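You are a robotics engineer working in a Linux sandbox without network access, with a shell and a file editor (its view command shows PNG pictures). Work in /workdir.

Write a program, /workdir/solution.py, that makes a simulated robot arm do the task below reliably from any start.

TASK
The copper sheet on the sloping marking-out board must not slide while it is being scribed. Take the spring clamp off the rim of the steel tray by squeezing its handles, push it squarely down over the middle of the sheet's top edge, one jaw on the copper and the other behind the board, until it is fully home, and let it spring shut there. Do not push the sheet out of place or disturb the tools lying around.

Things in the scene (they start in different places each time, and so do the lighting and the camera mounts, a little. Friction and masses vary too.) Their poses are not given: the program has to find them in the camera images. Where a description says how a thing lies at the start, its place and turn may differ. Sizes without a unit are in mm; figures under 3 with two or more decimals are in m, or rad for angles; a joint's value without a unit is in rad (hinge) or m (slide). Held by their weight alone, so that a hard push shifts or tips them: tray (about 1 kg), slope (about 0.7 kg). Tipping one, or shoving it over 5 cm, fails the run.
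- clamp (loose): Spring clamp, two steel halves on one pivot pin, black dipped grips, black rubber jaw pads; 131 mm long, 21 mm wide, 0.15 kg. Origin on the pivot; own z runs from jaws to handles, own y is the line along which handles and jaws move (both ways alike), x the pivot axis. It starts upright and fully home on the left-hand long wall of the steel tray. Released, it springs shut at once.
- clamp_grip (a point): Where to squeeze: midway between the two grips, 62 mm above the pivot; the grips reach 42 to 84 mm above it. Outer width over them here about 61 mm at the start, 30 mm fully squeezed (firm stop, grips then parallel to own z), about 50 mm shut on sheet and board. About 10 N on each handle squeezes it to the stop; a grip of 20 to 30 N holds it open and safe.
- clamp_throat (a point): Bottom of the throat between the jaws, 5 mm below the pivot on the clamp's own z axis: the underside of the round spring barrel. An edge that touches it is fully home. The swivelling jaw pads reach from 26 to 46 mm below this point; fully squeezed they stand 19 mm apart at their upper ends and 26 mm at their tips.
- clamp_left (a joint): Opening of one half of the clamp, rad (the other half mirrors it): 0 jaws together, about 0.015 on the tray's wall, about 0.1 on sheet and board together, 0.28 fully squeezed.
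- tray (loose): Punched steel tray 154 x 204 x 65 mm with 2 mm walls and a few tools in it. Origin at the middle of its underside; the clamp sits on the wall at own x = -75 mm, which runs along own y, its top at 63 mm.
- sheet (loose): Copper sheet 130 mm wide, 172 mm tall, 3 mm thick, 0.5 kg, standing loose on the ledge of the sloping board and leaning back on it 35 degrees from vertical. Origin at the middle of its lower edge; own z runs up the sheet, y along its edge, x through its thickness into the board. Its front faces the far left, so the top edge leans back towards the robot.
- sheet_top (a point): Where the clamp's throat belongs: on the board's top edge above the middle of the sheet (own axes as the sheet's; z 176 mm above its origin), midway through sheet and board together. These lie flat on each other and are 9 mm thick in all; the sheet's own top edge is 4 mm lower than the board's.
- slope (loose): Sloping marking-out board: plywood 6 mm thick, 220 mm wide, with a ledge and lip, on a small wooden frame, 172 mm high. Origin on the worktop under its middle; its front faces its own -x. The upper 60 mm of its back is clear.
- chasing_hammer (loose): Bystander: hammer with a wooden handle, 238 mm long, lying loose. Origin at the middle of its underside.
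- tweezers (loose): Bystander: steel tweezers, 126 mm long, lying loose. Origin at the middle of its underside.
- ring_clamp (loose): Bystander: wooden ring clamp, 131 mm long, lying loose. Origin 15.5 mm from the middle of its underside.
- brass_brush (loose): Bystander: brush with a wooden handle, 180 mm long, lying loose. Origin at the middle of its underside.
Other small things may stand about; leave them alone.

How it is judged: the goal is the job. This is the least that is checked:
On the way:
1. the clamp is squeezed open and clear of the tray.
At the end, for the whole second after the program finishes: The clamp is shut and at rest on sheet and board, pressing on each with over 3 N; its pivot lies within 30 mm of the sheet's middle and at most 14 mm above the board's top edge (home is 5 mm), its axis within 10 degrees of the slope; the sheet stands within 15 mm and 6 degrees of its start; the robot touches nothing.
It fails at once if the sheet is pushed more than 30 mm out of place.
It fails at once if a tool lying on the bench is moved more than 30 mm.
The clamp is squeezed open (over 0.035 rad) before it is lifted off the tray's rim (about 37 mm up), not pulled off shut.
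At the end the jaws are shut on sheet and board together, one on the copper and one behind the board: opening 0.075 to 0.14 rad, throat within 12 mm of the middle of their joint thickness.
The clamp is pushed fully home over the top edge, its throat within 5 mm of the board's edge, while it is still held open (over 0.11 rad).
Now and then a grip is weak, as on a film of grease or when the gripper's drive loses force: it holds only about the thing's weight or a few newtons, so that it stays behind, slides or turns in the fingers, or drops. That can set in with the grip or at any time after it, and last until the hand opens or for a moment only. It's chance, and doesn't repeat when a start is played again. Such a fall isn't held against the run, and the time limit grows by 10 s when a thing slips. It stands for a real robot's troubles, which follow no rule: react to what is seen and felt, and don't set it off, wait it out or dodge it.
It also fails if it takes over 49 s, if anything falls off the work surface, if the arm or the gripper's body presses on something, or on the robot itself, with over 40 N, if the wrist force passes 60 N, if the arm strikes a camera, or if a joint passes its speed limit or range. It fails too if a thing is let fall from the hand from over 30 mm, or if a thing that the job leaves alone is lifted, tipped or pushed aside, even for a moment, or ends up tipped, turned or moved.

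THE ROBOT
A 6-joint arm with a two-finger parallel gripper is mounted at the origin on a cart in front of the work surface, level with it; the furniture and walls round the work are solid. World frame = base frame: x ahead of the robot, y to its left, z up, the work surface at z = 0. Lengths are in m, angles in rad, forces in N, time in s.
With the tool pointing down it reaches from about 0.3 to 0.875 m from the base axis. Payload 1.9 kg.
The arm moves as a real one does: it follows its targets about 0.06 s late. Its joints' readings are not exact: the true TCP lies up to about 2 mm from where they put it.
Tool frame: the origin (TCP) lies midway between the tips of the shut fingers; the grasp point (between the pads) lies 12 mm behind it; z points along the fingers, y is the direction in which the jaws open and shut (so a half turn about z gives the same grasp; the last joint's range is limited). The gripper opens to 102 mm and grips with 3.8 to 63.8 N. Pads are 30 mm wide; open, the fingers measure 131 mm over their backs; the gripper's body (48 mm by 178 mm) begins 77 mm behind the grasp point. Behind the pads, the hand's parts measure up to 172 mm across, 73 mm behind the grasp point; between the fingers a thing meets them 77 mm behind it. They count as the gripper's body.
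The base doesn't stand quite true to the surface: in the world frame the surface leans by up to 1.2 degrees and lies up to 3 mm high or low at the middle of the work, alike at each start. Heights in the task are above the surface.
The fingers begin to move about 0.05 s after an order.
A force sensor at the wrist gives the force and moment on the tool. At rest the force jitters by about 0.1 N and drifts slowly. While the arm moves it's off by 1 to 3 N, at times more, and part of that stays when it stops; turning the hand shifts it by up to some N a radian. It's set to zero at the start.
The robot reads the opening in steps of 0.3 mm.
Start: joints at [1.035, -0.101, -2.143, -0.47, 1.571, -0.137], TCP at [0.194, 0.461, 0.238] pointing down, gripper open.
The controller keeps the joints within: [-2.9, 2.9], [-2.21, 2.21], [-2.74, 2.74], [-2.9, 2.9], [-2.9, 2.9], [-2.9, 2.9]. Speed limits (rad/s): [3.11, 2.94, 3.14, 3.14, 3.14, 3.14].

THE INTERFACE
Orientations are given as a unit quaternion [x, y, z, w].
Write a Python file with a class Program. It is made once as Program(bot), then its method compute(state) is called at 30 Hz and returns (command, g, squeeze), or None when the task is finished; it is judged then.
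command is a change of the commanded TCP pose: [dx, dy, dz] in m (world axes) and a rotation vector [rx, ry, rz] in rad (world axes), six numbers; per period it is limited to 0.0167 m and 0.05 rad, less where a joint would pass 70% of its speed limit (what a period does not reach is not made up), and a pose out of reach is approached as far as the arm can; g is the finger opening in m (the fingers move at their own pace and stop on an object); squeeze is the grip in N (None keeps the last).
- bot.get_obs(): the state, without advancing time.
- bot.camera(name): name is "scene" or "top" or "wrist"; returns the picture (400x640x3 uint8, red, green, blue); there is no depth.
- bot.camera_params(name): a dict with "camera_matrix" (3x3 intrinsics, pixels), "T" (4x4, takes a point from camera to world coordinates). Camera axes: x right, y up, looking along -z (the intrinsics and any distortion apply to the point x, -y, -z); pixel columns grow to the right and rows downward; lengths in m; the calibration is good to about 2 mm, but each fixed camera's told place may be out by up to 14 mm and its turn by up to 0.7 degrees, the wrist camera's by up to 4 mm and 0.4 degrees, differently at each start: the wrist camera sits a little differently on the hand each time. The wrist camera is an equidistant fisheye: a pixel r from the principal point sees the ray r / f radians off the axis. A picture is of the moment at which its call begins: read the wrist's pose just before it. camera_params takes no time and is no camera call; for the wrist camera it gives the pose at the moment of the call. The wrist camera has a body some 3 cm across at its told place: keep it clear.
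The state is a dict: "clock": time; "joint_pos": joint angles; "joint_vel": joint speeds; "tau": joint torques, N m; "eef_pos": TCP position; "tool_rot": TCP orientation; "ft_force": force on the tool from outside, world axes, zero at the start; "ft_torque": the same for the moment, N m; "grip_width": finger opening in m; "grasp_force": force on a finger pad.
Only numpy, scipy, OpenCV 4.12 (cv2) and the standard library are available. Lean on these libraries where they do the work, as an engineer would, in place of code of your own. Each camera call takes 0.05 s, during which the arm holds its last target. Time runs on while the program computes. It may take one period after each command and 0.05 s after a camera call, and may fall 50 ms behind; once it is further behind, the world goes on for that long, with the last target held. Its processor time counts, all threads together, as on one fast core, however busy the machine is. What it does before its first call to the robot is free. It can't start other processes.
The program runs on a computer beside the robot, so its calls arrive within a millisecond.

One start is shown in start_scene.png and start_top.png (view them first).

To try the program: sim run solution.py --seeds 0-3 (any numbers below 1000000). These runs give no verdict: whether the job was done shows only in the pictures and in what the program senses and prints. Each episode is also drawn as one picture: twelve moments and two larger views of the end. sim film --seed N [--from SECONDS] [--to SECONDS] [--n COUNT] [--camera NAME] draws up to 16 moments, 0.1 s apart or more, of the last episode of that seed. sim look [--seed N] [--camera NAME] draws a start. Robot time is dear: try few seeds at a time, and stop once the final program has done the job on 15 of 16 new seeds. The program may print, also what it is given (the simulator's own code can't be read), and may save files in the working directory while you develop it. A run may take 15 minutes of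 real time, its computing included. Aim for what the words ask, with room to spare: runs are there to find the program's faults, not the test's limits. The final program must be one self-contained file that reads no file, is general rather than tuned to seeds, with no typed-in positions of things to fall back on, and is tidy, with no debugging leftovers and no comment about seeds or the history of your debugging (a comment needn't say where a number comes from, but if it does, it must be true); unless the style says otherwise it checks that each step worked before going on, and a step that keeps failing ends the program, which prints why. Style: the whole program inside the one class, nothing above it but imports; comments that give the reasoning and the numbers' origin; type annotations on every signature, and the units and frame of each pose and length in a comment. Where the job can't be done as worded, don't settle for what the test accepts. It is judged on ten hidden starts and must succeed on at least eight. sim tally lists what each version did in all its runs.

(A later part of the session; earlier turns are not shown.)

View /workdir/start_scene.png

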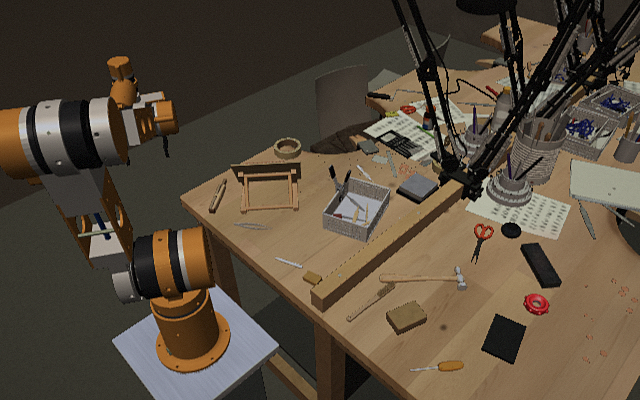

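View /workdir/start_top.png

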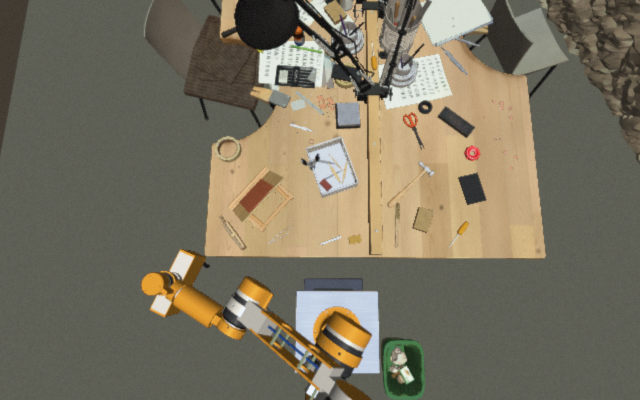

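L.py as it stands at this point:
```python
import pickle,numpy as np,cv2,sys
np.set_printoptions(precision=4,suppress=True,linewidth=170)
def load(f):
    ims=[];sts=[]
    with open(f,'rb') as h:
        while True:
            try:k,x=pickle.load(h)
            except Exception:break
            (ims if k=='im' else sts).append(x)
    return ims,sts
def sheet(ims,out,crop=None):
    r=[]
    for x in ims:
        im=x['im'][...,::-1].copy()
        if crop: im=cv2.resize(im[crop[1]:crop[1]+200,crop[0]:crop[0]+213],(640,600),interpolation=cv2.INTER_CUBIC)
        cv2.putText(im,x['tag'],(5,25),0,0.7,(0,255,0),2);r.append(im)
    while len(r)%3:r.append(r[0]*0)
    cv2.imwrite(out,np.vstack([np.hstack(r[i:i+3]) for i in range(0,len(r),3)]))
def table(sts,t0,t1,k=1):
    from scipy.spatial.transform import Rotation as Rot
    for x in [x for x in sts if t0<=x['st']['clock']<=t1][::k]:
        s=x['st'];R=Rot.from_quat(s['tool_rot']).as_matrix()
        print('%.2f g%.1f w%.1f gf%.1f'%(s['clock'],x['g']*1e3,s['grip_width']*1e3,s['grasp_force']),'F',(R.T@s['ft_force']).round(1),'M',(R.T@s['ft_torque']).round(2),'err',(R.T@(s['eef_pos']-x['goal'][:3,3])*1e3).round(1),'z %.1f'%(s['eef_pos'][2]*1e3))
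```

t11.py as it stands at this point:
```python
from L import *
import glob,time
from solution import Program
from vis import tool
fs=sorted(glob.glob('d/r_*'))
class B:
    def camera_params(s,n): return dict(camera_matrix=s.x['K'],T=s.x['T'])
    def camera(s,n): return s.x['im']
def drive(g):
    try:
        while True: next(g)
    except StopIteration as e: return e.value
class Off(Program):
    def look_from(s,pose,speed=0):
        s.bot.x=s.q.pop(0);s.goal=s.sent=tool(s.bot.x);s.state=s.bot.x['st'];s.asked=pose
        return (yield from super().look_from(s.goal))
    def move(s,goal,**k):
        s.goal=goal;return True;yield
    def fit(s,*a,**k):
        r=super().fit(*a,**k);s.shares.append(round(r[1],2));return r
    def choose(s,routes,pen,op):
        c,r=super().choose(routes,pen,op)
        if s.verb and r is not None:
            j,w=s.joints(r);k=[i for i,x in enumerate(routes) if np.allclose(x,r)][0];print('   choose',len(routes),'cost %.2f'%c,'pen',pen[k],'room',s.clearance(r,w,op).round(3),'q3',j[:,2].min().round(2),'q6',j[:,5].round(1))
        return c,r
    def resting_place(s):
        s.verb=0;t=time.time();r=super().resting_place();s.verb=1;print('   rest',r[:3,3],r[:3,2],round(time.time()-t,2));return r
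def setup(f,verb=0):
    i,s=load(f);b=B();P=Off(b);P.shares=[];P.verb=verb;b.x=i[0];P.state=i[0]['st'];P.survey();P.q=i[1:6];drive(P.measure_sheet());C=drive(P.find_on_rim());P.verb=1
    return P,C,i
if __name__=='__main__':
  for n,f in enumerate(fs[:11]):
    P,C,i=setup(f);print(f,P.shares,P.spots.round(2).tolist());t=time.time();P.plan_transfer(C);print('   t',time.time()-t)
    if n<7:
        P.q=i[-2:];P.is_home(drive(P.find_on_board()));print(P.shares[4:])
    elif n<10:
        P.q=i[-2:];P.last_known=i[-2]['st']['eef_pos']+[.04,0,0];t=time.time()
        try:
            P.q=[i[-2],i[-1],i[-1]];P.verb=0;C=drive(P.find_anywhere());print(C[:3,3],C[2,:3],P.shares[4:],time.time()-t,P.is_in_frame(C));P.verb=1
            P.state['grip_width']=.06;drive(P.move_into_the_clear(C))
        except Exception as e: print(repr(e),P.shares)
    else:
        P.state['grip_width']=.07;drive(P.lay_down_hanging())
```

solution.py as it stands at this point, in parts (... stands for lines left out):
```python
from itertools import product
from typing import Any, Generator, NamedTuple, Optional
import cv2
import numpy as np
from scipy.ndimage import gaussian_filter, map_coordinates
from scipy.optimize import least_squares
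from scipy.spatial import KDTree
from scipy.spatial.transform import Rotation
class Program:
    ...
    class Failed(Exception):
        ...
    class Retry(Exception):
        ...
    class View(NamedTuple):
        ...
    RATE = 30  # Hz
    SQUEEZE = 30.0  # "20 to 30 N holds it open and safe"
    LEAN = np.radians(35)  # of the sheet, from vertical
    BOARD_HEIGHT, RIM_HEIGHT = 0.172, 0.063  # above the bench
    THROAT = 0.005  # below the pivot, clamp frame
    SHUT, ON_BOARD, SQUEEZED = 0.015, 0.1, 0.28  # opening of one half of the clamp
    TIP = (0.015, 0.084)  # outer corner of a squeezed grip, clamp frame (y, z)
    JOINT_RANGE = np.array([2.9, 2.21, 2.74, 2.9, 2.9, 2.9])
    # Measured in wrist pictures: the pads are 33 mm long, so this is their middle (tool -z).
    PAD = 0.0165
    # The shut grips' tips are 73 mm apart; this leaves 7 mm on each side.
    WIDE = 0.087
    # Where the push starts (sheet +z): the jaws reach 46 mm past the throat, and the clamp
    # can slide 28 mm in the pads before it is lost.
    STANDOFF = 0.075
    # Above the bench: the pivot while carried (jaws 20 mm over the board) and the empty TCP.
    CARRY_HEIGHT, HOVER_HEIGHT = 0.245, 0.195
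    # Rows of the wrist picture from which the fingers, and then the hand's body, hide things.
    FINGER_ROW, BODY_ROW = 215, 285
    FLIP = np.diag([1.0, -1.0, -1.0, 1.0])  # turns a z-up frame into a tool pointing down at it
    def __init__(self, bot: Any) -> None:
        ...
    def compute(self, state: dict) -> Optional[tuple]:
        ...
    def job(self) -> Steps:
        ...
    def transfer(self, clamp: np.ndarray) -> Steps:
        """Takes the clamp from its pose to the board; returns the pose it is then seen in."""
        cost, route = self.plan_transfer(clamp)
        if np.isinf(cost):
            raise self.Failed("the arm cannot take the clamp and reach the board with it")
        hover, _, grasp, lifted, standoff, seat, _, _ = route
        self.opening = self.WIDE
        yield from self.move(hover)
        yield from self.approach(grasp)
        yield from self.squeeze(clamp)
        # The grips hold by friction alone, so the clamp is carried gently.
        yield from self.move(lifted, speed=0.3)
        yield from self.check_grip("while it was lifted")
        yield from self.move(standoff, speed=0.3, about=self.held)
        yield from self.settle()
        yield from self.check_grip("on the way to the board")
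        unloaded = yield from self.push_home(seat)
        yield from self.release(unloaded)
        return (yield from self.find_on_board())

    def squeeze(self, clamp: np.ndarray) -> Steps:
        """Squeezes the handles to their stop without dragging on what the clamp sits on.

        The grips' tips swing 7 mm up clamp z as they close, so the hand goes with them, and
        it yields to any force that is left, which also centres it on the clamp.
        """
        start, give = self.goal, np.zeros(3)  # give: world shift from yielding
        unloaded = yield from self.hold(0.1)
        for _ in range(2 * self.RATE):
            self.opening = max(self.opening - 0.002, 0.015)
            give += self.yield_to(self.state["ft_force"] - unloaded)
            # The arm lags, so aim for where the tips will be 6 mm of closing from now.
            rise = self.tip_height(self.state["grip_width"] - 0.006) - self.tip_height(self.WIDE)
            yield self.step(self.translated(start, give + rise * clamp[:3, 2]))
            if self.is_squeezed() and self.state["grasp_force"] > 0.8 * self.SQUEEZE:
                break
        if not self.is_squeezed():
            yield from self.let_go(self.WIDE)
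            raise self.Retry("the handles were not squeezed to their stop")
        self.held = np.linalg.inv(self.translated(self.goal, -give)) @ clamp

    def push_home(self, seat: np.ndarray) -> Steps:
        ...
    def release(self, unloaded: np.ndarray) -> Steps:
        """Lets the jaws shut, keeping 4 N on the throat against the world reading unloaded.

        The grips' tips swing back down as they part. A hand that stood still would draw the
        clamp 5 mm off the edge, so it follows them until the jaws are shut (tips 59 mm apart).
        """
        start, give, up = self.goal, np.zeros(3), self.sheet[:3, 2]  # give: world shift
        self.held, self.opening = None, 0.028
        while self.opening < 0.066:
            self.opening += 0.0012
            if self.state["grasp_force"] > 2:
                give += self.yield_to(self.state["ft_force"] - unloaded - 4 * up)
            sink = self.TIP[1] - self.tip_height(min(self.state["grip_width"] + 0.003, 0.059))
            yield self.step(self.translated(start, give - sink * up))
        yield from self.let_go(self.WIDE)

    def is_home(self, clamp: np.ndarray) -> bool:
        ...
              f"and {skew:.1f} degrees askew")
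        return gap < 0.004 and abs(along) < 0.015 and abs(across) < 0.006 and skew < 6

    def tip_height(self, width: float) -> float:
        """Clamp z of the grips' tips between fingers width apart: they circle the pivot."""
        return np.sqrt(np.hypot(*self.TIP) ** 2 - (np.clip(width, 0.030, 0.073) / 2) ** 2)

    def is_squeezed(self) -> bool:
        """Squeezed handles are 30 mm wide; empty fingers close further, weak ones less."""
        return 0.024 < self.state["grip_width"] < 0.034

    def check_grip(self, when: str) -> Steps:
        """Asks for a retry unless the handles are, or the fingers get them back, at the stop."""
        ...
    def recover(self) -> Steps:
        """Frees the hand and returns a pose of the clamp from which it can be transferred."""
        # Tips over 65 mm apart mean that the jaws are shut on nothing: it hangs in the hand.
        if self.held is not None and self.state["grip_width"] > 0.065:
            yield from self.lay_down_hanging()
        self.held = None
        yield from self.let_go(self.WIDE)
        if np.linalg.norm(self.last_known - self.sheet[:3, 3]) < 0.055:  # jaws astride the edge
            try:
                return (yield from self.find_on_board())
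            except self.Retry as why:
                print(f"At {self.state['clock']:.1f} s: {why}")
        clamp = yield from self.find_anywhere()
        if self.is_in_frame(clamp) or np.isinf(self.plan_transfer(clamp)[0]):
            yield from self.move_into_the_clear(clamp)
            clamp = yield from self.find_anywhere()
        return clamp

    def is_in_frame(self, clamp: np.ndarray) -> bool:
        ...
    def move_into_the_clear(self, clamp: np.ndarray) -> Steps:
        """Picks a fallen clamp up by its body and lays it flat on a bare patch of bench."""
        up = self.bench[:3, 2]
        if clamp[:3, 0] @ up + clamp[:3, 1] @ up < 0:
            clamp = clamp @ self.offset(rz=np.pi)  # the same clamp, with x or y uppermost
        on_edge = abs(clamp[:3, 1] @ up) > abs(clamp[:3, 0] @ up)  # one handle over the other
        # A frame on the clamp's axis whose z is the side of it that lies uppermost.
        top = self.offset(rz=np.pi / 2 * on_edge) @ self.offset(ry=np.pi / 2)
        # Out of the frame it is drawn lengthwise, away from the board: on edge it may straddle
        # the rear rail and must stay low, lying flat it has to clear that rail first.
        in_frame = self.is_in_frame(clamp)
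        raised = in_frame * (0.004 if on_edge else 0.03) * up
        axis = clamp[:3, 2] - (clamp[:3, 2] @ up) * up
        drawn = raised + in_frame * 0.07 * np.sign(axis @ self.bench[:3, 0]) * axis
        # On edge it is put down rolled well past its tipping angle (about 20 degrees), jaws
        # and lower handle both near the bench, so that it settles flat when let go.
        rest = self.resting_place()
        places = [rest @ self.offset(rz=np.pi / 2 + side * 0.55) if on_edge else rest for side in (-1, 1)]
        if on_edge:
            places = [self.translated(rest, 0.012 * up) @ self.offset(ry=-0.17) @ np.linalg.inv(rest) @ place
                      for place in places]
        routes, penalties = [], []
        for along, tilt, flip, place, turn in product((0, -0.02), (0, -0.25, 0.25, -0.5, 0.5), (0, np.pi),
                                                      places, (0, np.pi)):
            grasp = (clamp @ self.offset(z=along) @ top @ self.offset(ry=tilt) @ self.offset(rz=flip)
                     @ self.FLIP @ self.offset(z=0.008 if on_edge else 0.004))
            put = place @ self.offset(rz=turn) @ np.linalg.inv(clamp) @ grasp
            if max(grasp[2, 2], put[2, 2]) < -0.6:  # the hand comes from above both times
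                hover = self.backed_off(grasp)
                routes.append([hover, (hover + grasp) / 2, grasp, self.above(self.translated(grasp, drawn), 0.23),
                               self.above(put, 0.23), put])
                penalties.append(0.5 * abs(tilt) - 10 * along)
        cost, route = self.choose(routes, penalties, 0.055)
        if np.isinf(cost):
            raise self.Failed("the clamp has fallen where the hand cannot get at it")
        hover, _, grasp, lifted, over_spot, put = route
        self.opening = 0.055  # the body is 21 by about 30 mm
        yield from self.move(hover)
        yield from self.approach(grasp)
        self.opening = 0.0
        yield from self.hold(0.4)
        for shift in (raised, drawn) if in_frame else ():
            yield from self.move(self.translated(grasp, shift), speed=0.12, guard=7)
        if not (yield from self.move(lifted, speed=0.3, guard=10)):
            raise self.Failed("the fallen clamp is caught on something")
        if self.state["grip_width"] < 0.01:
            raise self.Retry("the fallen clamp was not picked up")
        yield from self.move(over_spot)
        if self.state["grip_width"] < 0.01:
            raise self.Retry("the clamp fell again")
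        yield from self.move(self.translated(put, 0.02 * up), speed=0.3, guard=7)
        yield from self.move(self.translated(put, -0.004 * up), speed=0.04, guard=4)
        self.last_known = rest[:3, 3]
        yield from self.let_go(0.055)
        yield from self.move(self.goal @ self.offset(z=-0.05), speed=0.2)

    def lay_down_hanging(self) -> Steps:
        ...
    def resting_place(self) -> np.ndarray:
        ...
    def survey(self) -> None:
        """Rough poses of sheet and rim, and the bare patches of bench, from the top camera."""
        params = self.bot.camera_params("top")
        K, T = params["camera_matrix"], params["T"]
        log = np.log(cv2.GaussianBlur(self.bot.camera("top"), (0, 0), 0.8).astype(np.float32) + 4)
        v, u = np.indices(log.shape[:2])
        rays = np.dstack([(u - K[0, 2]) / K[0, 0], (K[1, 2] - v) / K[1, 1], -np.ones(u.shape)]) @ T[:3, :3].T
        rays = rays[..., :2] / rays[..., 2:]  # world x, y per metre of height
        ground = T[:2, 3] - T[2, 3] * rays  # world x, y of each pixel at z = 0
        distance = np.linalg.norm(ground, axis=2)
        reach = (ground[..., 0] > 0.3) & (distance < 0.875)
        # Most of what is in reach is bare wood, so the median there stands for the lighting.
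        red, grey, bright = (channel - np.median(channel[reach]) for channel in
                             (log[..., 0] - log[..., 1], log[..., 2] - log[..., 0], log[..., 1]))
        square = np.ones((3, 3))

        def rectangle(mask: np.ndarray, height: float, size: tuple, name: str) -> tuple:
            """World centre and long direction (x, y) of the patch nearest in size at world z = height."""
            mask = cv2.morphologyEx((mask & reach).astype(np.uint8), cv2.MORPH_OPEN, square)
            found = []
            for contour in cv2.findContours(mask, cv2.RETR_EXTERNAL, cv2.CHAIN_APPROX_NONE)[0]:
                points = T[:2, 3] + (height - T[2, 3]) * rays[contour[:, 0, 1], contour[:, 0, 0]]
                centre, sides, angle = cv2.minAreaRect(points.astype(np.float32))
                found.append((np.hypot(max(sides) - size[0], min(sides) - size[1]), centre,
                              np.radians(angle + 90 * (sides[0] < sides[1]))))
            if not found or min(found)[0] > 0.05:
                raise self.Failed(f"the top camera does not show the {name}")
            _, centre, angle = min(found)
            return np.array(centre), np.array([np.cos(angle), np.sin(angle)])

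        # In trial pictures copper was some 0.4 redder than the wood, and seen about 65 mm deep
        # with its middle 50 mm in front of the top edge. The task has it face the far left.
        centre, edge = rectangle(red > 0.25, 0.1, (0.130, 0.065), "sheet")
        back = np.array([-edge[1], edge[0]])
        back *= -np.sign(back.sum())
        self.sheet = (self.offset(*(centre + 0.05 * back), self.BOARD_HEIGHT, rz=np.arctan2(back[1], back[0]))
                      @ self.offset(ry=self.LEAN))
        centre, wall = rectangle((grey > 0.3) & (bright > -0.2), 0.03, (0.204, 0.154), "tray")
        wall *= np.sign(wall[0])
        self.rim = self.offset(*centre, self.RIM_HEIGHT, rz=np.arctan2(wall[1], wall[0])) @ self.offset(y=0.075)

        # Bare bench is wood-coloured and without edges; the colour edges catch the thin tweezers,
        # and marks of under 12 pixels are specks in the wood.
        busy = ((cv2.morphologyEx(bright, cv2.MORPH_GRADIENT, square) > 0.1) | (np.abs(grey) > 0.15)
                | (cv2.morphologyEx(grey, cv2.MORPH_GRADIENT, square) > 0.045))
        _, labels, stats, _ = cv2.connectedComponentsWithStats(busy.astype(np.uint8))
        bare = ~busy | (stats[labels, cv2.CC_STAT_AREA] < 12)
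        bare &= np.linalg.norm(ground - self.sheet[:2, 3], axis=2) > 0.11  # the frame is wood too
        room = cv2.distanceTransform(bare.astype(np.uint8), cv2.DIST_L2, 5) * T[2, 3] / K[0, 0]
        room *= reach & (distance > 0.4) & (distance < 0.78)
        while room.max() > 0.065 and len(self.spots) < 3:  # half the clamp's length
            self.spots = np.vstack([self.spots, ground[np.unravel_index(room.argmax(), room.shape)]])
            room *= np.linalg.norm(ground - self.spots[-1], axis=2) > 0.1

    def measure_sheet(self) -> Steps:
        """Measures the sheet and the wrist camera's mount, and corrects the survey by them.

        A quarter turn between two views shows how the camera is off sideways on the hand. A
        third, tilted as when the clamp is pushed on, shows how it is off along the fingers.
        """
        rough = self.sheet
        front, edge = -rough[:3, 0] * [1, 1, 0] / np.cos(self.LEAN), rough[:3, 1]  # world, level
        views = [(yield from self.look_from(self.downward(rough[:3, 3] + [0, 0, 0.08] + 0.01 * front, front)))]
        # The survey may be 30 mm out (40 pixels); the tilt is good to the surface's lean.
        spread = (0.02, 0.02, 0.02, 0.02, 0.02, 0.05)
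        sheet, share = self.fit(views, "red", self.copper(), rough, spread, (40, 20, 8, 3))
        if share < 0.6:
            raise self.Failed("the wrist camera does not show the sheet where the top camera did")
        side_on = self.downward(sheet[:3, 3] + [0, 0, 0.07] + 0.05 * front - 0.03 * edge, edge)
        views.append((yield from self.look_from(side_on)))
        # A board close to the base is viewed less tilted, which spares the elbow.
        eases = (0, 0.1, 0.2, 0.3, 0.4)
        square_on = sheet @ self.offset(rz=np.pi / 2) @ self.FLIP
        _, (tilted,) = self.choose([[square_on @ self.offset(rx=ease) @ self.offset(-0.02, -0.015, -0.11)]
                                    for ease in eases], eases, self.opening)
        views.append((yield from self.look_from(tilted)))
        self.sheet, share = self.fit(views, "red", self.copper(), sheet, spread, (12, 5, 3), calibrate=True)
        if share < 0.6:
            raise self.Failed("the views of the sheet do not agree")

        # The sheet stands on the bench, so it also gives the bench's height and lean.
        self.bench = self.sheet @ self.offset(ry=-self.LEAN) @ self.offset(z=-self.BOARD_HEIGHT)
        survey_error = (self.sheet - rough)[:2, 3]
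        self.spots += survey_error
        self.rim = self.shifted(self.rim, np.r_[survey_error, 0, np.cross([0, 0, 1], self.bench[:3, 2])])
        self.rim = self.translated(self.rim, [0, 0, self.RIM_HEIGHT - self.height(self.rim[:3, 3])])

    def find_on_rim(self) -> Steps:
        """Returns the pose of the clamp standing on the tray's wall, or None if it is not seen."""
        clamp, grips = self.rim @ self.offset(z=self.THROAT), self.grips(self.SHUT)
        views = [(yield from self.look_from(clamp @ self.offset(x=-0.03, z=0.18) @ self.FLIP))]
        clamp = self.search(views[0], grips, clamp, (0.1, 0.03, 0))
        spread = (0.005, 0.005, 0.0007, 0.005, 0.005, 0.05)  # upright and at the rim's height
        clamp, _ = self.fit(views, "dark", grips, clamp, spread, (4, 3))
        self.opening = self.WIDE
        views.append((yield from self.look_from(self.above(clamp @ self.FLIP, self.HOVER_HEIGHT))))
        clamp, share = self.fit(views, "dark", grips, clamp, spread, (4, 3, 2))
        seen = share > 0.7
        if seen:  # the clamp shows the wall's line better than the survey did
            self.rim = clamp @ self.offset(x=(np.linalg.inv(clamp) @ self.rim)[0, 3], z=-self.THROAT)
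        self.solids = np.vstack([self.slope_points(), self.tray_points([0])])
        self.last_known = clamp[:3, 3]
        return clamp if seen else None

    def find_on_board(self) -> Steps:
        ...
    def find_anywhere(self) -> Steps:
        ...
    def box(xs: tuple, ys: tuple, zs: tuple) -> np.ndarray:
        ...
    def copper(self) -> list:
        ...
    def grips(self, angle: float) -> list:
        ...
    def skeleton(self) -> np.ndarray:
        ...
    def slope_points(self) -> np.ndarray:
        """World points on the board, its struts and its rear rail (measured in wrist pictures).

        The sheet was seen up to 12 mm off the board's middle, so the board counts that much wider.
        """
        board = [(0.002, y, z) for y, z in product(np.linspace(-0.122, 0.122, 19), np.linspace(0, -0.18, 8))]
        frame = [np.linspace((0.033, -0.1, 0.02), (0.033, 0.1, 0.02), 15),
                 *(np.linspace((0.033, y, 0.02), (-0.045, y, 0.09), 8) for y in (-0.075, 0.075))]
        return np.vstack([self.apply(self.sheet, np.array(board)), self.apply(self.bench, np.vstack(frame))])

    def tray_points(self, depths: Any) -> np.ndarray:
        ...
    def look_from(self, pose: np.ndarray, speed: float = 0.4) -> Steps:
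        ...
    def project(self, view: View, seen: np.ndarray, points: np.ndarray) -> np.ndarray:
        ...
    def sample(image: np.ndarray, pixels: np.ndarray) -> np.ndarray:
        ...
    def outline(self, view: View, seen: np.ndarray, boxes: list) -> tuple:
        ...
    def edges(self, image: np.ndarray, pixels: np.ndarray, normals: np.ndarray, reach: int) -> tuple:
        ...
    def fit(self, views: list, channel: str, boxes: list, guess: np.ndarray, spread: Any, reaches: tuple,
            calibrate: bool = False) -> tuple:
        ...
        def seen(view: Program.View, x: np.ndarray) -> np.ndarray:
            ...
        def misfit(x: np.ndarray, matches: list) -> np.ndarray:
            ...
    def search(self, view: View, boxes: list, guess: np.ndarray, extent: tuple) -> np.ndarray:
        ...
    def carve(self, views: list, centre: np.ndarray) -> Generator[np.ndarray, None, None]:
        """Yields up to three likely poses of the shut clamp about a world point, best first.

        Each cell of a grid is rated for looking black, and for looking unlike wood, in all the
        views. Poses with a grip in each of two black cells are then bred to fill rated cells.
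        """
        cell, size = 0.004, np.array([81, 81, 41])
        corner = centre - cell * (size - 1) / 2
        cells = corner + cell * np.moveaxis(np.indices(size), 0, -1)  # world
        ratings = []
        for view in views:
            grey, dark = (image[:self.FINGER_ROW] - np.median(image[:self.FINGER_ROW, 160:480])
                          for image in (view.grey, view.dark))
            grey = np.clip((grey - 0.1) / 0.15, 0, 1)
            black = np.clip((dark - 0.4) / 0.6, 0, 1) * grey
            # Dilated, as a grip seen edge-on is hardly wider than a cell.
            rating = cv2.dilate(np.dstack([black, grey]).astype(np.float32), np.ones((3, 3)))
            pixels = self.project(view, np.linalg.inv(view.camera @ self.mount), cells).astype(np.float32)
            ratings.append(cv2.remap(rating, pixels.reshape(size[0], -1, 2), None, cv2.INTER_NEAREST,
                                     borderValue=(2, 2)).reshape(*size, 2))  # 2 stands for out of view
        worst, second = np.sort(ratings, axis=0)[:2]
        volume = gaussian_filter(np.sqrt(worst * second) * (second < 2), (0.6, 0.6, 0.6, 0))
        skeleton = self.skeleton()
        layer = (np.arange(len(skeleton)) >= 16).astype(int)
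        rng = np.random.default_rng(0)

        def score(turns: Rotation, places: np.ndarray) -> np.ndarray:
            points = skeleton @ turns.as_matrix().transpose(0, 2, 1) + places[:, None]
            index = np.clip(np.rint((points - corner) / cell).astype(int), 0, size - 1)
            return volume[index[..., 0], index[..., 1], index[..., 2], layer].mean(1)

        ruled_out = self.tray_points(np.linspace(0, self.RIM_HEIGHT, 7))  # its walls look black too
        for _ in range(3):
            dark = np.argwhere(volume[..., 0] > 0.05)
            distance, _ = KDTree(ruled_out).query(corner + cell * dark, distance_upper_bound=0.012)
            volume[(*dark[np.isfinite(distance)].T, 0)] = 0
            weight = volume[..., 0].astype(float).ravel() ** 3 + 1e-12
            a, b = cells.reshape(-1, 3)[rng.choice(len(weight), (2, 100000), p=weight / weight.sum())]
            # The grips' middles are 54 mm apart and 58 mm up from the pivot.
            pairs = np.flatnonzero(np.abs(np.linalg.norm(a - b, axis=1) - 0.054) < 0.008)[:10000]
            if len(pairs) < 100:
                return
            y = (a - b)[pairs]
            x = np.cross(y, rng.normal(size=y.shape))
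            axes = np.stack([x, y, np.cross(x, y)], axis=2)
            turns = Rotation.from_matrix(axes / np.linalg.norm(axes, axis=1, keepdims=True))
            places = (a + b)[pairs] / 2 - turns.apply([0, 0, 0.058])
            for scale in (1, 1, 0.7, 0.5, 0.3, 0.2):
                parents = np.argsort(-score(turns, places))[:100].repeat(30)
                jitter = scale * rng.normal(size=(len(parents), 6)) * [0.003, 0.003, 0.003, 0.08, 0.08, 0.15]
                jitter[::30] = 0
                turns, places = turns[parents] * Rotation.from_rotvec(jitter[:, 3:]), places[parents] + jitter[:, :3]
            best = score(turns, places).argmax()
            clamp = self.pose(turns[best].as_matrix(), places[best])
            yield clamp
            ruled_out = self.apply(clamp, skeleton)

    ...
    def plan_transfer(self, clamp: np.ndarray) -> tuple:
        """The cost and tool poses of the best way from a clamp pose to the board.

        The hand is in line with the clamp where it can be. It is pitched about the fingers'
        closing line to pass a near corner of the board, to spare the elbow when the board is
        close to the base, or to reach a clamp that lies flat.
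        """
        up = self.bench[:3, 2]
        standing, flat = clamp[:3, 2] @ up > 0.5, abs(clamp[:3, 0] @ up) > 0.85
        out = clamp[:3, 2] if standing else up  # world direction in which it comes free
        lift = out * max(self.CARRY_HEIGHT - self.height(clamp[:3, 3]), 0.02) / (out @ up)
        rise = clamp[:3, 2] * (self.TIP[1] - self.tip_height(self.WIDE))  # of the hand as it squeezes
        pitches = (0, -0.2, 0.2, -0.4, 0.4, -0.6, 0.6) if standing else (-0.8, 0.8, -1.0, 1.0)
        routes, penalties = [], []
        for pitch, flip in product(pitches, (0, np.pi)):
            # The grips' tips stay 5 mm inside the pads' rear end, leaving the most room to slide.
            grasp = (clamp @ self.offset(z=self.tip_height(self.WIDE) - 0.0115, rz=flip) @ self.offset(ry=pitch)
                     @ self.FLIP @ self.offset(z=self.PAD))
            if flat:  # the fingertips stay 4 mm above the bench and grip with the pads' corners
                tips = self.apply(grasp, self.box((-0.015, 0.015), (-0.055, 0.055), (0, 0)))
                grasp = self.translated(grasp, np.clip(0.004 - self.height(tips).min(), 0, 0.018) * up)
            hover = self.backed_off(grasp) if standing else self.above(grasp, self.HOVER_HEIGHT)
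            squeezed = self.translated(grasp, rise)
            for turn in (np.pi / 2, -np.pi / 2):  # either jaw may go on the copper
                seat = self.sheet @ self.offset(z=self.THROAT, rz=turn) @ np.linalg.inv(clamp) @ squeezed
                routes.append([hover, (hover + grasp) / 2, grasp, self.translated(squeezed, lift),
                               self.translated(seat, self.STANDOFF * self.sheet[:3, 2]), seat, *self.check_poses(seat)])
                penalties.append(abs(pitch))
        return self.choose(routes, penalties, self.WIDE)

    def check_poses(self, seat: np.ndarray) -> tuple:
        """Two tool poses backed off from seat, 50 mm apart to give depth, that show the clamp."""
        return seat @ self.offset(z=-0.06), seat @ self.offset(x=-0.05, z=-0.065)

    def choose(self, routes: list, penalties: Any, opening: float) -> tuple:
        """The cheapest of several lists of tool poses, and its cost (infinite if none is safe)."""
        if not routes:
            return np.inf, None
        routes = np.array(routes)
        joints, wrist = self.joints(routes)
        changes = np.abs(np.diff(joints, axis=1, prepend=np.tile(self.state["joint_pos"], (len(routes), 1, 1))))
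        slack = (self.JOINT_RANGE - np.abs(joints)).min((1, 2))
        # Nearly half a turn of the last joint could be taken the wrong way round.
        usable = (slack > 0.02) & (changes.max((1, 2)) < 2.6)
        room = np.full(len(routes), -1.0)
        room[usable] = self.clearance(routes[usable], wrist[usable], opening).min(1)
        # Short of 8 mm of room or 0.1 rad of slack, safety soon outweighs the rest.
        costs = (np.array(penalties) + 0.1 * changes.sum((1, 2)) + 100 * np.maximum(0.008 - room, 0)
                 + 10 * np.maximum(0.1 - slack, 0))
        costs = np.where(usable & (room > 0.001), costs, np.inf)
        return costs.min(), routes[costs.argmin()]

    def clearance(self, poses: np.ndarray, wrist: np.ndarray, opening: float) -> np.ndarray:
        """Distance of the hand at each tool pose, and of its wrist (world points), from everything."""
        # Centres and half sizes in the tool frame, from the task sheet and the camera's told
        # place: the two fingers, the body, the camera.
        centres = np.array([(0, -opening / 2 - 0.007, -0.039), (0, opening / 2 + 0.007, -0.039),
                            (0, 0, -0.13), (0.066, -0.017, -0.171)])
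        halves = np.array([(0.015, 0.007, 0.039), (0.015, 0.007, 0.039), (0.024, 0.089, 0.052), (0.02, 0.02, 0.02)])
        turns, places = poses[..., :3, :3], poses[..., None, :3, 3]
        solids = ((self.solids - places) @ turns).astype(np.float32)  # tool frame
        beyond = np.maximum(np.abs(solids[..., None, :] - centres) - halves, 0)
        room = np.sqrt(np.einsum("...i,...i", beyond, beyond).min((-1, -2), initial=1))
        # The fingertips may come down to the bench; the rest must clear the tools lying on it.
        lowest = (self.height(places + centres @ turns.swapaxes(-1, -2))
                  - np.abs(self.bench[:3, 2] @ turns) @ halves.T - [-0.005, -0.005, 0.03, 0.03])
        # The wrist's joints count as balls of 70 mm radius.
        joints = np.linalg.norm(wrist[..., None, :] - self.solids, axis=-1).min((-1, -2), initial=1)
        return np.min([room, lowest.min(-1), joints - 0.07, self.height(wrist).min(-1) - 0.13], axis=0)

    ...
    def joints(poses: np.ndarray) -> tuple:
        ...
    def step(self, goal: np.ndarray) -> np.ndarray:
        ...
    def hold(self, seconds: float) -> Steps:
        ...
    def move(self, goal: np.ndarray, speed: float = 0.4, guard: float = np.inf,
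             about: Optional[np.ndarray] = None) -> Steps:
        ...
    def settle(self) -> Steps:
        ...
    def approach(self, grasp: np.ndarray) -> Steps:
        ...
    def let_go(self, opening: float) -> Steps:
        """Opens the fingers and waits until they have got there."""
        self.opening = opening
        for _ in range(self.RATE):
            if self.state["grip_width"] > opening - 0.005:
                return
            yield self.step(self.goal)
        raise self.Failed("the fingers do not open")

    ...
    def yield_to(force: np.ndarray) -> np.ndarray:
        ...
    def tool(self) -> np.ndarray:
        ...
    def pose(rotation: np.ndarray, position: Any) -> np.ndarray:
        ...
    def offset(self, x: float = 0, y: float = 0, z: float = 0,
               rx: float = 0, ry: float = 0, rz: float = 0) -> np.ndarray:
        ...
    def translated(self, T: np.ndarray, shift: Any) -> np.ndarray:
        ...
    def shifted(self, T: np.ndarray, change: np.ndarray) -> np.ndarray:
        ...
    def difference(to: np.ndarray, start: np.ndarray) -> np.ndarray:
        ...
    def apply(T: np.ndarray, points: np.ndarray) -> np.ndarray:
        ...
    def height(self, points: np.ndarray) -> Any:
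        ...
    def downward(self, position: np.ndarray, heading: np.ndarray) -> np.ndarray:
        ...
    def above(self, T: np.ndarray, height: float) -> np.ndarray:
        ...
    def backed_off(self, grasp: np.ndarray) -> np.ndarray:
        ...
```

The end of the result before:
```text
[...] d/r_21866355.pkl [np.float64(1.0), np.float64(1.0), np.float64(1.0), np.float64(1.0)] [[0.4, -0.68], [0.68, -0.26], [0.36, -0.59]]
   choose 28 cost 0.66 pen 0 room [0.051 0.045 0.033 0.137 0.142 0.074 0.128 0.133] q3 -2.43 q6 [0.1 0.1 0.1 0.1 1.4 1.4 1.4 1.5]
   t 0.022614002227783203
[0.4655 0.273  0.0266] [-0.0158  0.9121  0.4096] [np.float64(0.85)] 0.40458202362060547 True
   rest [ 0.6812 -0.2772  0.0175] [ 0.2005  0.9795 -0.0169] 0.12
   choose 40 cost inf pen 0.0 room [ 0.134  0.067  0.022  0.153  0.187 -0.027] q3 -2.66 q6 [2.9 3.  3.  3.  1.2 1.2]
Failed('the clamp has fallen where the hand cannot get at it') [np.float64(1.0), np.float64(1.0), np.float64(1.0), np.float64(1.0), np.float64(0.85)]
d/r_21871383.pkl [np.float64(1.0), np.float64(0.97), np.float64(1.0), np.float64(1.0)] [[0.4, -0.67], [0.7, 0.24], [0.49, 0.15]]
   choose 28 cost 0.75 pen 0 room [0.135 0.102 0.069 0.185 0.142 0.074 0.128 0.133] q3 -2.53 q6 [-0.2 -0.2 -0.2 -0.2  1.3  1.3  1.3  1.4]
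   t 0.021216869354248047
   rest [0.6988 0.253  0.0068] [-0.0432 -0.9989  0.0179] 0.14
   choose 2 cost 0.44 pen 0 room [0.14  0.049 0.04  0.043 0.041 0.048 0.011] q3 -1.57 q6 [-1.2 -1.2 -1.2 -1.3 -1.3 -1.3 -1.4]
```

```bash
cd /workdir; python3 - <<'E'
s=open('solution.py').read()
def rep(a,b,n=1):
    global s
    assert s.count(a)>=1,a
    assert n==0 or s.count(a)==n,(a,s.count(a))
    s=s.replace(a,b)
rep("""    # The shut grips' tips are 73 mm apart; this leaves 7 mm on each side.
    WIDE = 0.087
""","""    # The shut grips' tips are 73 mm apart. The fingers open 4 mm wider on each side where the
    # board's corner may be near, and 9 mm for a lying clamp, whose pose is less sure.
    SNUG, WIDE = 0.081, 0.091
""")
rep("""        self.opening = self.WIDE
        yield from self.move(hover)
        yield from self.approach(grasp)
        yield from self.squeeze""","""        self.opening = self.SNUG if self.is_standing(clamp) else self.WIDE
        yield from self.move(hover)
        yield from self.approach(grasp)
        yield from self.squeeze""")
rep("""            yield from self.let_go(self.WIDE)
            raise self.Retry("the handles""","""            raise self.Retry("the handles""")
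rep("""        self.held = None
        yield from self.let_go(self.WIDE)
""","""        self.held = None
        yield from self.let_go(self.SNUG)
""")
rep("""give - sink * up))
        yield from self.let_go(self.WIDE)""","""give - sink * up))
        yield from self.let_go(self.SNUG)""")
rep("""        self.opening = self.WIDE
        views""","""        self.opening = self.SNUG
        views""")
rep("""    def is_squeezed(self)""","""    def is_standing(self, clamp: np.ndarray) -> bool:
        return clamp[:3, 2] @ self.bench[:3, 2] > 0.7

    def is_squeezed(self)""")
rep("standing, flat = clamp[:3, 2] @ up > 0.5,","standing, flat = self.is_standing(clamp),")
rep("""        return self.choose(routes, penalties, self.WIDE)""","""        # A standing clamp is tried even if a finger seems to brush the board: the descent is guarded.
        return self.choose(routes, penalties, *((self.SNUG, -0.008) if standing else (self.WIDE,)))""")
rep('''penalties: Any, opening: float) -> tuple:
        """The cheapest of several lists of tool poses, and its cost (infinite if none is safe)."""''',
'''penalties: Any, opening: float, least_room: float = 0.002) -> tuple:
        """The cost of the cheapest of several lists of tool poses (infinite if none is safe), and that list."""''')
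rep("""        # Short of 8 mm of room or 0.1 rad of slack, safety soon outweighs the rest.
        costs = (np.array(penalties) + 0.1 * changes.sum((1, 2)) + 100 * np.maximum(0.008 - room, 0)""",
"""        # Short of 15 mm of room (the sheet was seen up to 12 mm off the board's middle) or 0.1 rad
        # of slack, safety soon outweighs the rest.
        costs = (np.array(penalties) + 0.1 * changes.sum((1, 2)) + 70 * np.maximum(0.015 - room, 0)""")
rep("(room > 0.001)","(room > least_room)")
rep("""        beyond = np.maximum(np.abs(solids[..., None, :] - centres) - halves, 0)
        room = np.sqrt(np.einsum("...i,...i", beyond, beyond).min((-1, -2), initial=1))
""","""        room = (np.abs(solids[..., None, :] - centres) - halves).max(-1).min((-1, -2), initial=1)
""")
rep("((self.solids - places) @ turns).astype(np.float32)  #","(self.solids - places) @ turns  #")
rep("[-0.005, -0.005, 0.03, 0.03]","[-0.008, -0.008, 0.025, 0.025]")
rep("""        # The wrist's joints count as balls of 70 mm radius.
        joints = np.linalg.norm(wrist[..., None, :] - self.solids, axis=-1).min((-1, -2), initial=1)
        return np.min([room, lowest.min(-1), joints - 0.07, self.height(wrist).min(-1) - 0.13], axis=0)""",
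"""        # The wrist's joints count as balls of 70 mm radius. They also stay above the clutter
        # and short of the lamps at the back of the bench.
        joints = np.linalg.norm(wrist[..., None, :] - self.solids, axis=-1).min((-1, -2), initial=1)
        return np.min([room, lowest.min(-1), joints - 0.07, self.height(wrist).min(-1) - 0.13,
                       0.8 - wrist[..., 0].max(-1)], axis=0)""")
rep('''(measured in wrist pictures).

        The sheet was seen up to 12 mm off the board's middle, so the board counts that much wider.
        """''','''(measured in wrist pictures)."""''')
rep("np.linspace(-0.122, 0.122, 19)","np.linspace(-0.11, 0.11, 17)")
rep("len(self.spots) < 3","len(self.spots) < 4")
rep("""        places = [rest @ self.offset(rz=np.pi / 2 + side * 0.55) if on_edge else rest for side in (-1, 1)]
        if on_edge:
            places = [self.translated(rest, 0.012 * up) @ self.offset(ry=-0.17) @ np.linalg.inv(rest) @ place
                      for place in places]
""","""        places = [rest @ self.offset(x=0.015, ry=0.17) @ self.offset(rz=np.pi / 2 + roll)
                  for roll in (-0.55, 0.55)] if on_edge else [rest]
        opening = 0.04 if on_edge else 0.05  # 10 mm to spare on each side of the body
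""")
rep("self.offset(z=0.008 if on_edge else 0.004))","self.offset(z=0.004))")
rep("self.choose(routes, penalties, 0.055)","self.choose(routes, penalties, opening)")
rep("self.opening = 0.055  # the body is 21 by about 30 mm","self.opening = opening")
rep("self.let_go(0.055)","self.let_go(opening)")
rep("""(0.6, 0.6, 0.6, 0))
""","""(0.6, 0.6, 0.6, 0))
        volume[:, :, 0] = 0  # the layer in the bench, which stands for all below it
""")
open('solution.py','w').write(s)
E
sed -i 's/def choose(s,routes,pen,op):/def choose(s,routes,pen,op,*a):/; s/super().choose(routes,pen,op)/super().choose(routes,pen,op,*a)/; s/round(r\[1\],2)/round(float(r[1]),2)/' t11.py; python3 t11.py | grep -v '^   t'
```

```text
d/r_21798540.pkl [1.0, 1.0, 1.0, 1.0] [[0.41, -0.68], [0.41, 0.12], [0.45, -0.03], [0.7, -0.26]]
   choose 28 cost 0.58 pen 0 room [0.076 0.062 0.054 0.128 0.136 0.061 0.121 0.126] q3 -2.33 q6 [-0.4 -0.4 -0.4 -0.4  0.5  0.6  0.5  0.6]
At 19.0 s the clamp is -2.0 mm off the edge, 0.4 mm from the middle, 1.2 mm across and 1.4 degrees askew
[0.88, 1.0]
d/r_21805845.pkl [1.0, 1.0, 1.0, 1.0] [[0.39, -0.66], [0.69, -0.27], [0.41, 0.09], [0.39, 0.31]]
   choose 28 cost 1.16 pen 0 room [0.023 0.008 0.008 0.128 0.136 0.061 0.121 0.126] q3 -2.46 q6 [0.  0.  0.  0.  1.3 1.3 1.3 1.4]
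At 20.5 s the clamp is -0.6 mm off the edge, -2.7 mm from the middle, 0.2 mm across and 2.5 degrees askew
[0.83, 1.0]
d/r_21811125.pkl [1.0, 1.0, 1.0, 1.0] [[0.41, -0.67], [0.71, 0.23], [0.7, 0.09], [0.67, -0.03]]
   choose 28 cost 0.93 pen 0 room [0.024 0.011 0.011 0.129 0.136 0.061 0.121 0.126] q3 -2.55 q6 [0.4 0.4 0.4 0.4 1.5 1.5 1.5 1.6]
At 19.7 s the clamp is -1.1 mm off the edge, -1.8 mm from the middle, 0.9 mm across and 1.9 degrees askew
[0.84, 1.0]
d/r_21816173.pkl [1.0, 0.99, 1.0, 1.0] [[0.4, -0.66], [0.43, 0.09], [0.45, -0.04], [0.71, -0.27]]
   choose 28 cost 0.71 pen 0 room [0.052 0.052 0.024 0.13  0.136 0.061 0.121 0.126] q3 -2.59 q6 [-0.1 -0.1 -0.1 -0.1  0.9  0.9  0.9  1. ]
At 18.8 s the clamp is -2.4 mm off the edge, -0.7 mm from the middle, 0.5 mm across and 1.1 degrees askew
[0.76, 1.0]
d/r_21821004.pkl [1.0, 1.0, 1.0, 1.0] [[0.4, -0.68], [0.41, 0.31], [0.47, 0.41], [0.7, -0.27]]
   choose 28 cost 1.62 pen 0.2 room [0.028 0.006 0.006 0.121 0.114 0.051 0.1   0.114] q3 -2.39 q6 [0.5 0.5 0.5 0.5 1.1 1.2 1.1 1.2]
At 19.5 s the clamp is -0.9 mm off the edge, -1.9 mm from the middle, -0.0 mm across and 2.0 degrees askew
[0.85, 1.0]
d/r_21825908.pkl [1.0, 1.0, 1.0, 1.0] [[0.41, -0.66], [0.72, 0.21], [0.59, -0.42], [0.74, -0.25]]
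   choose 28 cost 0.65 pen 0 room [0.057 0.057 0.039 0.13  0.136 0.061 0.121 0.126] q3 -2.49 q6 [-0.1 -0.1 -0.1 -0.1  0.9  0.9  0.9  1. ]
At 19.3 s the clamp is -2.7 mm off the edge, -0.4 mm from the middle, 0.5 mm across and 1.0 degrees askew
[0.86, 1.0]
d/r_21830886.pkl [1.0, 1.0, 1.0, 1.0] [[0.41, -0.66], [0.72, 0.25], [0.71, -0.27], [0.7, -0.04]]
   choose 28 cost 0.66 pen 0 room [0.076 0.063 0.053 0.13  0.136 0.061 0.121 0.126] q3 -2.5 q6 [0.4 0.4 0.4 0.4 1.2 1.2 1.2 1.3]
At 19.2 s the clamp is -4.1 mm off the edge, -2.0 mm from the middle, 1.3 mm across and 1.8 degrees askew
[0.88, 1.0]
d/r_21857770.pkl [1.0, 1.0, 1.0, 1.0] [[0.4, -0.66], [0.7, -0.27], [0.58, -0.27], [0.57, -0.43]]
   choose 28 cost 0.68 pen 0 room [0.025 0.025 0.024 0.129 0.136 0.061 0.121 0.126] q3 -2.49 q6 [0.  0.  0.  0.1 1.4 1.4 1.4 1.5]
[0.4922 0.2601 0.0239] [-0.177  -0.8863  0.428 ] [0.64] 0.4404172897338867 True
   rest [ 0.5733 -0.281   0.0191] [ 0.1994  0.9797 -0.0203] 0.2
   choose 32 cost 1.82 pen 0.125 room [0.055 0.044 0.008 0.082 0.106 0.012] q3 -2.38 q6 [-0.1 -0.1 -0.  -0.  -1.9 -1.9]
d/r_21862060.pkl [1.0, 1.0, 1.0, 1.0] [[0.4, -0.66], [0.73, 0.26], [0.71, -0.27], [0.44, -0.05]]
   choose 28 cost 0.70 pen 0 room [0.053 0.053 0.024 0.13  0.136 0.061 0.121 0.126] q3 -2.57 q6 [-0.1 -0.1 -0.1 -0.1  0.9  1.   1.   1. ]
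[0.4893 0.2988 0.0396] [-0.901   0.0396 -0.432 ] [0.79] 0.3547337055206299 True
   rest [ 0.4372 -0.0348  0.0117] [ 0.1438 -0.9894  0.0189] 0.18
   choose 16 cost inf pen 0.0 room [ 0.026 -0.005 -0.024  0.039  0.167  0.014] q3 -2.5 q6 [ 2.2  2.2  2.2  2.1 -1.9 -1.9]
Failed('the clamp has fallen where the hand cannot get at it') [1.0, 1.0, 1.0, 1.0, 0.79]
d/r_21866355.pkl [1.0, 1.0, 1.0, 1.0] [[0.4, -0.68], [0.68, -0.26], [0.36, -0.59], [0.69, -0.05]]
   choose 28 cost 0.66 pen 0 room [0.037 0.037 0.023 0.129 0.136 0.061 0.121 0.126] q3 -2.43 q6 [0.1 0.1 0.1 0.1 1.4 1.4 1.4 1.5]
[0.4655 0.2729 0.0268] [ 0.0159 -0.9129  0.4078] [0.85] 0.4220302104949951 True
   rest [ 0.694  -0.0323  0.0131] [-0.2005 -0.9795  0.0169] 0.18
   choose 40 cost 2.16 pen 0.45 room [0.081 0.054 0.012 0.151 0.015 0.006] q3 -2.2 q6 [-0.1 -0.1 -0.1 -0.2  1.7  1.7]
d/r_21871383.pkl [1.0, 0.97, 1.0, 1.0] [[0.4, -0.67], [0.7, 0.24], [0.49, 0.15], [0.6, 0.21]]
   choose 28 cost 0.75 pen 0 room [0.113 0.093 0.054 0.147 0.136 0.061 0.121 0.126] q3 -2.53 q6 [-0.2 -0.2 -0.2 -0.2  1.3  1.3  1.3  1.4]
   rest [0.6988 0.253  0.0068] [-0.0432 -0.9989  0.0179] 0.18
   choose 2 cost 0.55 pen 0 room [0.101 0.043 0.036 0.038 0.035 0.051 0.014] q3 -1.57 q6 [-1.2 -1.2 -1.2 -1.3 -1.3 -1.3 -1.4]
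```

```bash
cd /workdir; python3 - <<'E'
s=open('solution.py').read()
a=s.index("        for along, tilt, flip, place, turn in");b=s.index("            grasp = (clamp @ self.offset(z=along)")
s=s[:a]+"""        for along, tilt, flip, place, turn in product((0, -0.02, -0.035), (0, -0.25, 0.25, -0.5, 0.5, -0.75, 0.75),
                                                      (0, np.pi), places, (0, np.pi)):
"""+s[b:]
open('solution.py','w').write(s)
E
python3 t11.py | grep -A5 21862060
cat > inj.txt <<'E'
_B2=Program
class Program(_B2):
    _t=None;_done=False
    def choose(s,routes,pen,op,*a):
        c,r=super().choose(routes,pen,op,*a)
        if r is not None and not getattr(s,'_q',0):
            k=[i for i,x in enumerate(routes) if np.array_equal(x,r)][0];print('  %.1f choose'%s.state['clock'],len(routes),'cost %.2f'%c,'pen',pen[k])
        return c,r
    def resting_place(s):
        s._q=1;r=super().resting_place();s._q=0;print('  rest',r[:3,3],r[:3,2]);return r
    def fit(s,v,ch,*a,**k):
        r=super().fit(v,ch,*a,**k)
        if s.state['clock']>8.5: print('  %.1f fit'%s.state['clock'],ch,r[0][:3,3],r[0][2,:3].round(2),round(r[1],2))
        return r
    def compute(s,st):
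        o=super().compute(st)
        if not o or MODE=='none': return o
        c,g,q=o;t=st['clock']
        if s._t is None and s.held is not None: s._t=t+DELAY
        if s._t and t>=s._t and not s._done:
            if MODE=='drop': g=0.1; s._done=t>s._t+0.3
            if MODE=='moment': q=3.8; s._done=t>s._t+0.25
            if MODE=='weak': q=3.8; s._done=g>0.075
        return c,g,q
E
cat > go.sh <<'E'
(cat solution.py harness.txt; echo "DELAY=${3:-0};MODE='${2:-none}'"; cat inj.txt) > dev.py; sim run dev.py --seeds $1
E
bash go.sh 29; bash go.sh 21
```

```text
d/r_21862060.pkl [1.0, 1.0, 1.0, 1.0] [[0.4, -0.66], [0.73, 0.26], [0.71, -0.27], [0.44, -0.05]]
   choose 28 cost 0.70 pen 0 room [0.053 0.053 0.024 0.13  0.136 0.061 0.121 0.126] q3 -2.57 q6 [-0.1 -0.1 -0.1 -0.1  0.9  1.   1.   1. ]
   t 0.01775503158569336
[0.4893 0.2988 0.0396] [-0.901   0.0396 -0.432 ] [0.79] 0.36466550827026367 True
   rest [ 0.4372 -0.0348  0.0117] [ 0.1438 -0.9894  0.0189] 0.16
   choose 30 cost inf pen 0.0 room [ 0.026 -0.005 -0.024  0.039  0.167  0.014] q3 -2.5 q6 [ 2.2  2.2  2.2  2.1 -1.9 -1.9]
seed 29: ran (4.65 s)
  peaks (forces smoothed over 0.04 s; joint_speed as a share of its limit): {'wrist_N': 1.53, 'joint_speed': 0.42}
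  printed:
    /workdir/d/r_21965208.pkl
      3.3 choose 5 cost inf pen 0
    Stopped at 3.3 s: a move would take a joint out of its range
seed 29 drawn, picture: /workdir/pics/film_15_29.png
1 run
seed 21: ran (19.37 s)
  peaks (forces smoothed over 0.04 s; joint_speed as a share of its limit): {'wrist_N': 6.23, 'joint_speed': 0.52}
  printed:
    /workdir/d/r_21967145.pkl
      4.1 choose 5 cost 0.25 pen 0
      7.4 choose 28 cost 1.62 pen 0.2
      18.0 fit red [0.587  0.2638 0.1687] [-0.56  0.02  0.82] 0.82
      18.0 fit dark [0.5853 0.2623 0.1703] [0.   0.56 0.83] 1.0
    At 18.0 s the clamp is -2.5 mm off the edge, -0.7 mm from the middle, 0.1 mm across and 1.0 degrees askew
seed 21 drawn, picture: /workdir/pics/film_16_21.png
1 run
```

```bash
cd /workdir; sed -i 's/self.offset(rx=ease)/self.offset(rx=-ease)/' solution.py; cat > t12.py <<'E'
from L import *
from solution import Program
from t11 import drive
from scipy.spatial.transform import Rotation as Rot
o=pickle.load(open('d/p0.pkl','rb'));p0=o['top'][1]
class B:
    def camera_params(s,n): return p0
    def camera(s,n): return s.im
class Dry(Program):
    def step(s,g):
        c=super().step(g);q,_=s.joints(g);s.Q.append(q);s.state=dict(s.state,joint_pos=q,eef_pos=g[:3,3],tool_rot=Rot.from_matrix(g[:3,:3]).as_quat());return c
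    def look_from(s,p,speed=.4): yield from s.move(p,speed)
    def fit(s,v,ch,b,g,*a,**k): return g,1.
    def search(s,v,b,g,e): return g@s.offset(x=s.cx)
    def choose(s,routes,pen,*a):
        c,r=super().choose(routes,pen,*a);k=[i for i,x in enumerate(routes) if np.array_equal(x,r)][0];s.log.append((round(float(c),2),pen[k]));return c,r
rng=np.random.default_rng(0)
for i in list(range(40))+[129,229,125,225,137]:
    b=B();b.im=cv2.imread(f'tops/{i%100}.png')[...,::-1].copy();P=Dry(b);P.state=dict(o['st']);P.Q=[];P.log=[];P.cx=rng.uniform(-.055,.055)
    P.goal=P.sent=P.tool();P.survey()
    if i>100:P.sheet[:2,3]-=.015*(i//100)
    try:
        drive(P.measure_sheet());C=drive(P.find_on_rim());c,r=P.plan_transfer(C)
        for k,p in enumerate(r):
            if k!=1: drive(P.move(p,about=np.linalg.inv(r[2])@C if k==4 else None))
        Q=np.array(P.Q)
        if P.log[0][1] or P.log[1][1] or P.log[1][0]>1:print(i,P.log,Q[:,2].min().round(2),abs(np.diff(Q,axis=0)).max().round(3)*30,len(P.spots))
    except Exception as e: print(i,P.log,repr(e))
E
python3 t12.py
```

```text
8 [(0.28, 0), (0.96, 0.2)] -2.6 1.74 4
25 [(0.33, 0.1), (1.14, 0.2)] -2.65 1.71 4
29 [(0.3, 0.1), (1.75, 0.6)] -2.63 1.77 4
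33 [(0.26, 0), (0.91, 0.2)] -2.52 1.68 4
34 [(0.28, 0), (0.97, 0.2)] -2.53 1.71 4
129 [(0.37, 0.2), (2.0, 0.6)] -2.66 1.68 4
229 [(0.37, 0.2), (2.34, 0.6)] -2.7 1.68 4
125 [(0.33, 0.1), (1.5, 0.4)] -2.63 1.68 4
225 [(0.39, 0.2), (1.52, 0.4)] -2.64 1.71 4
```

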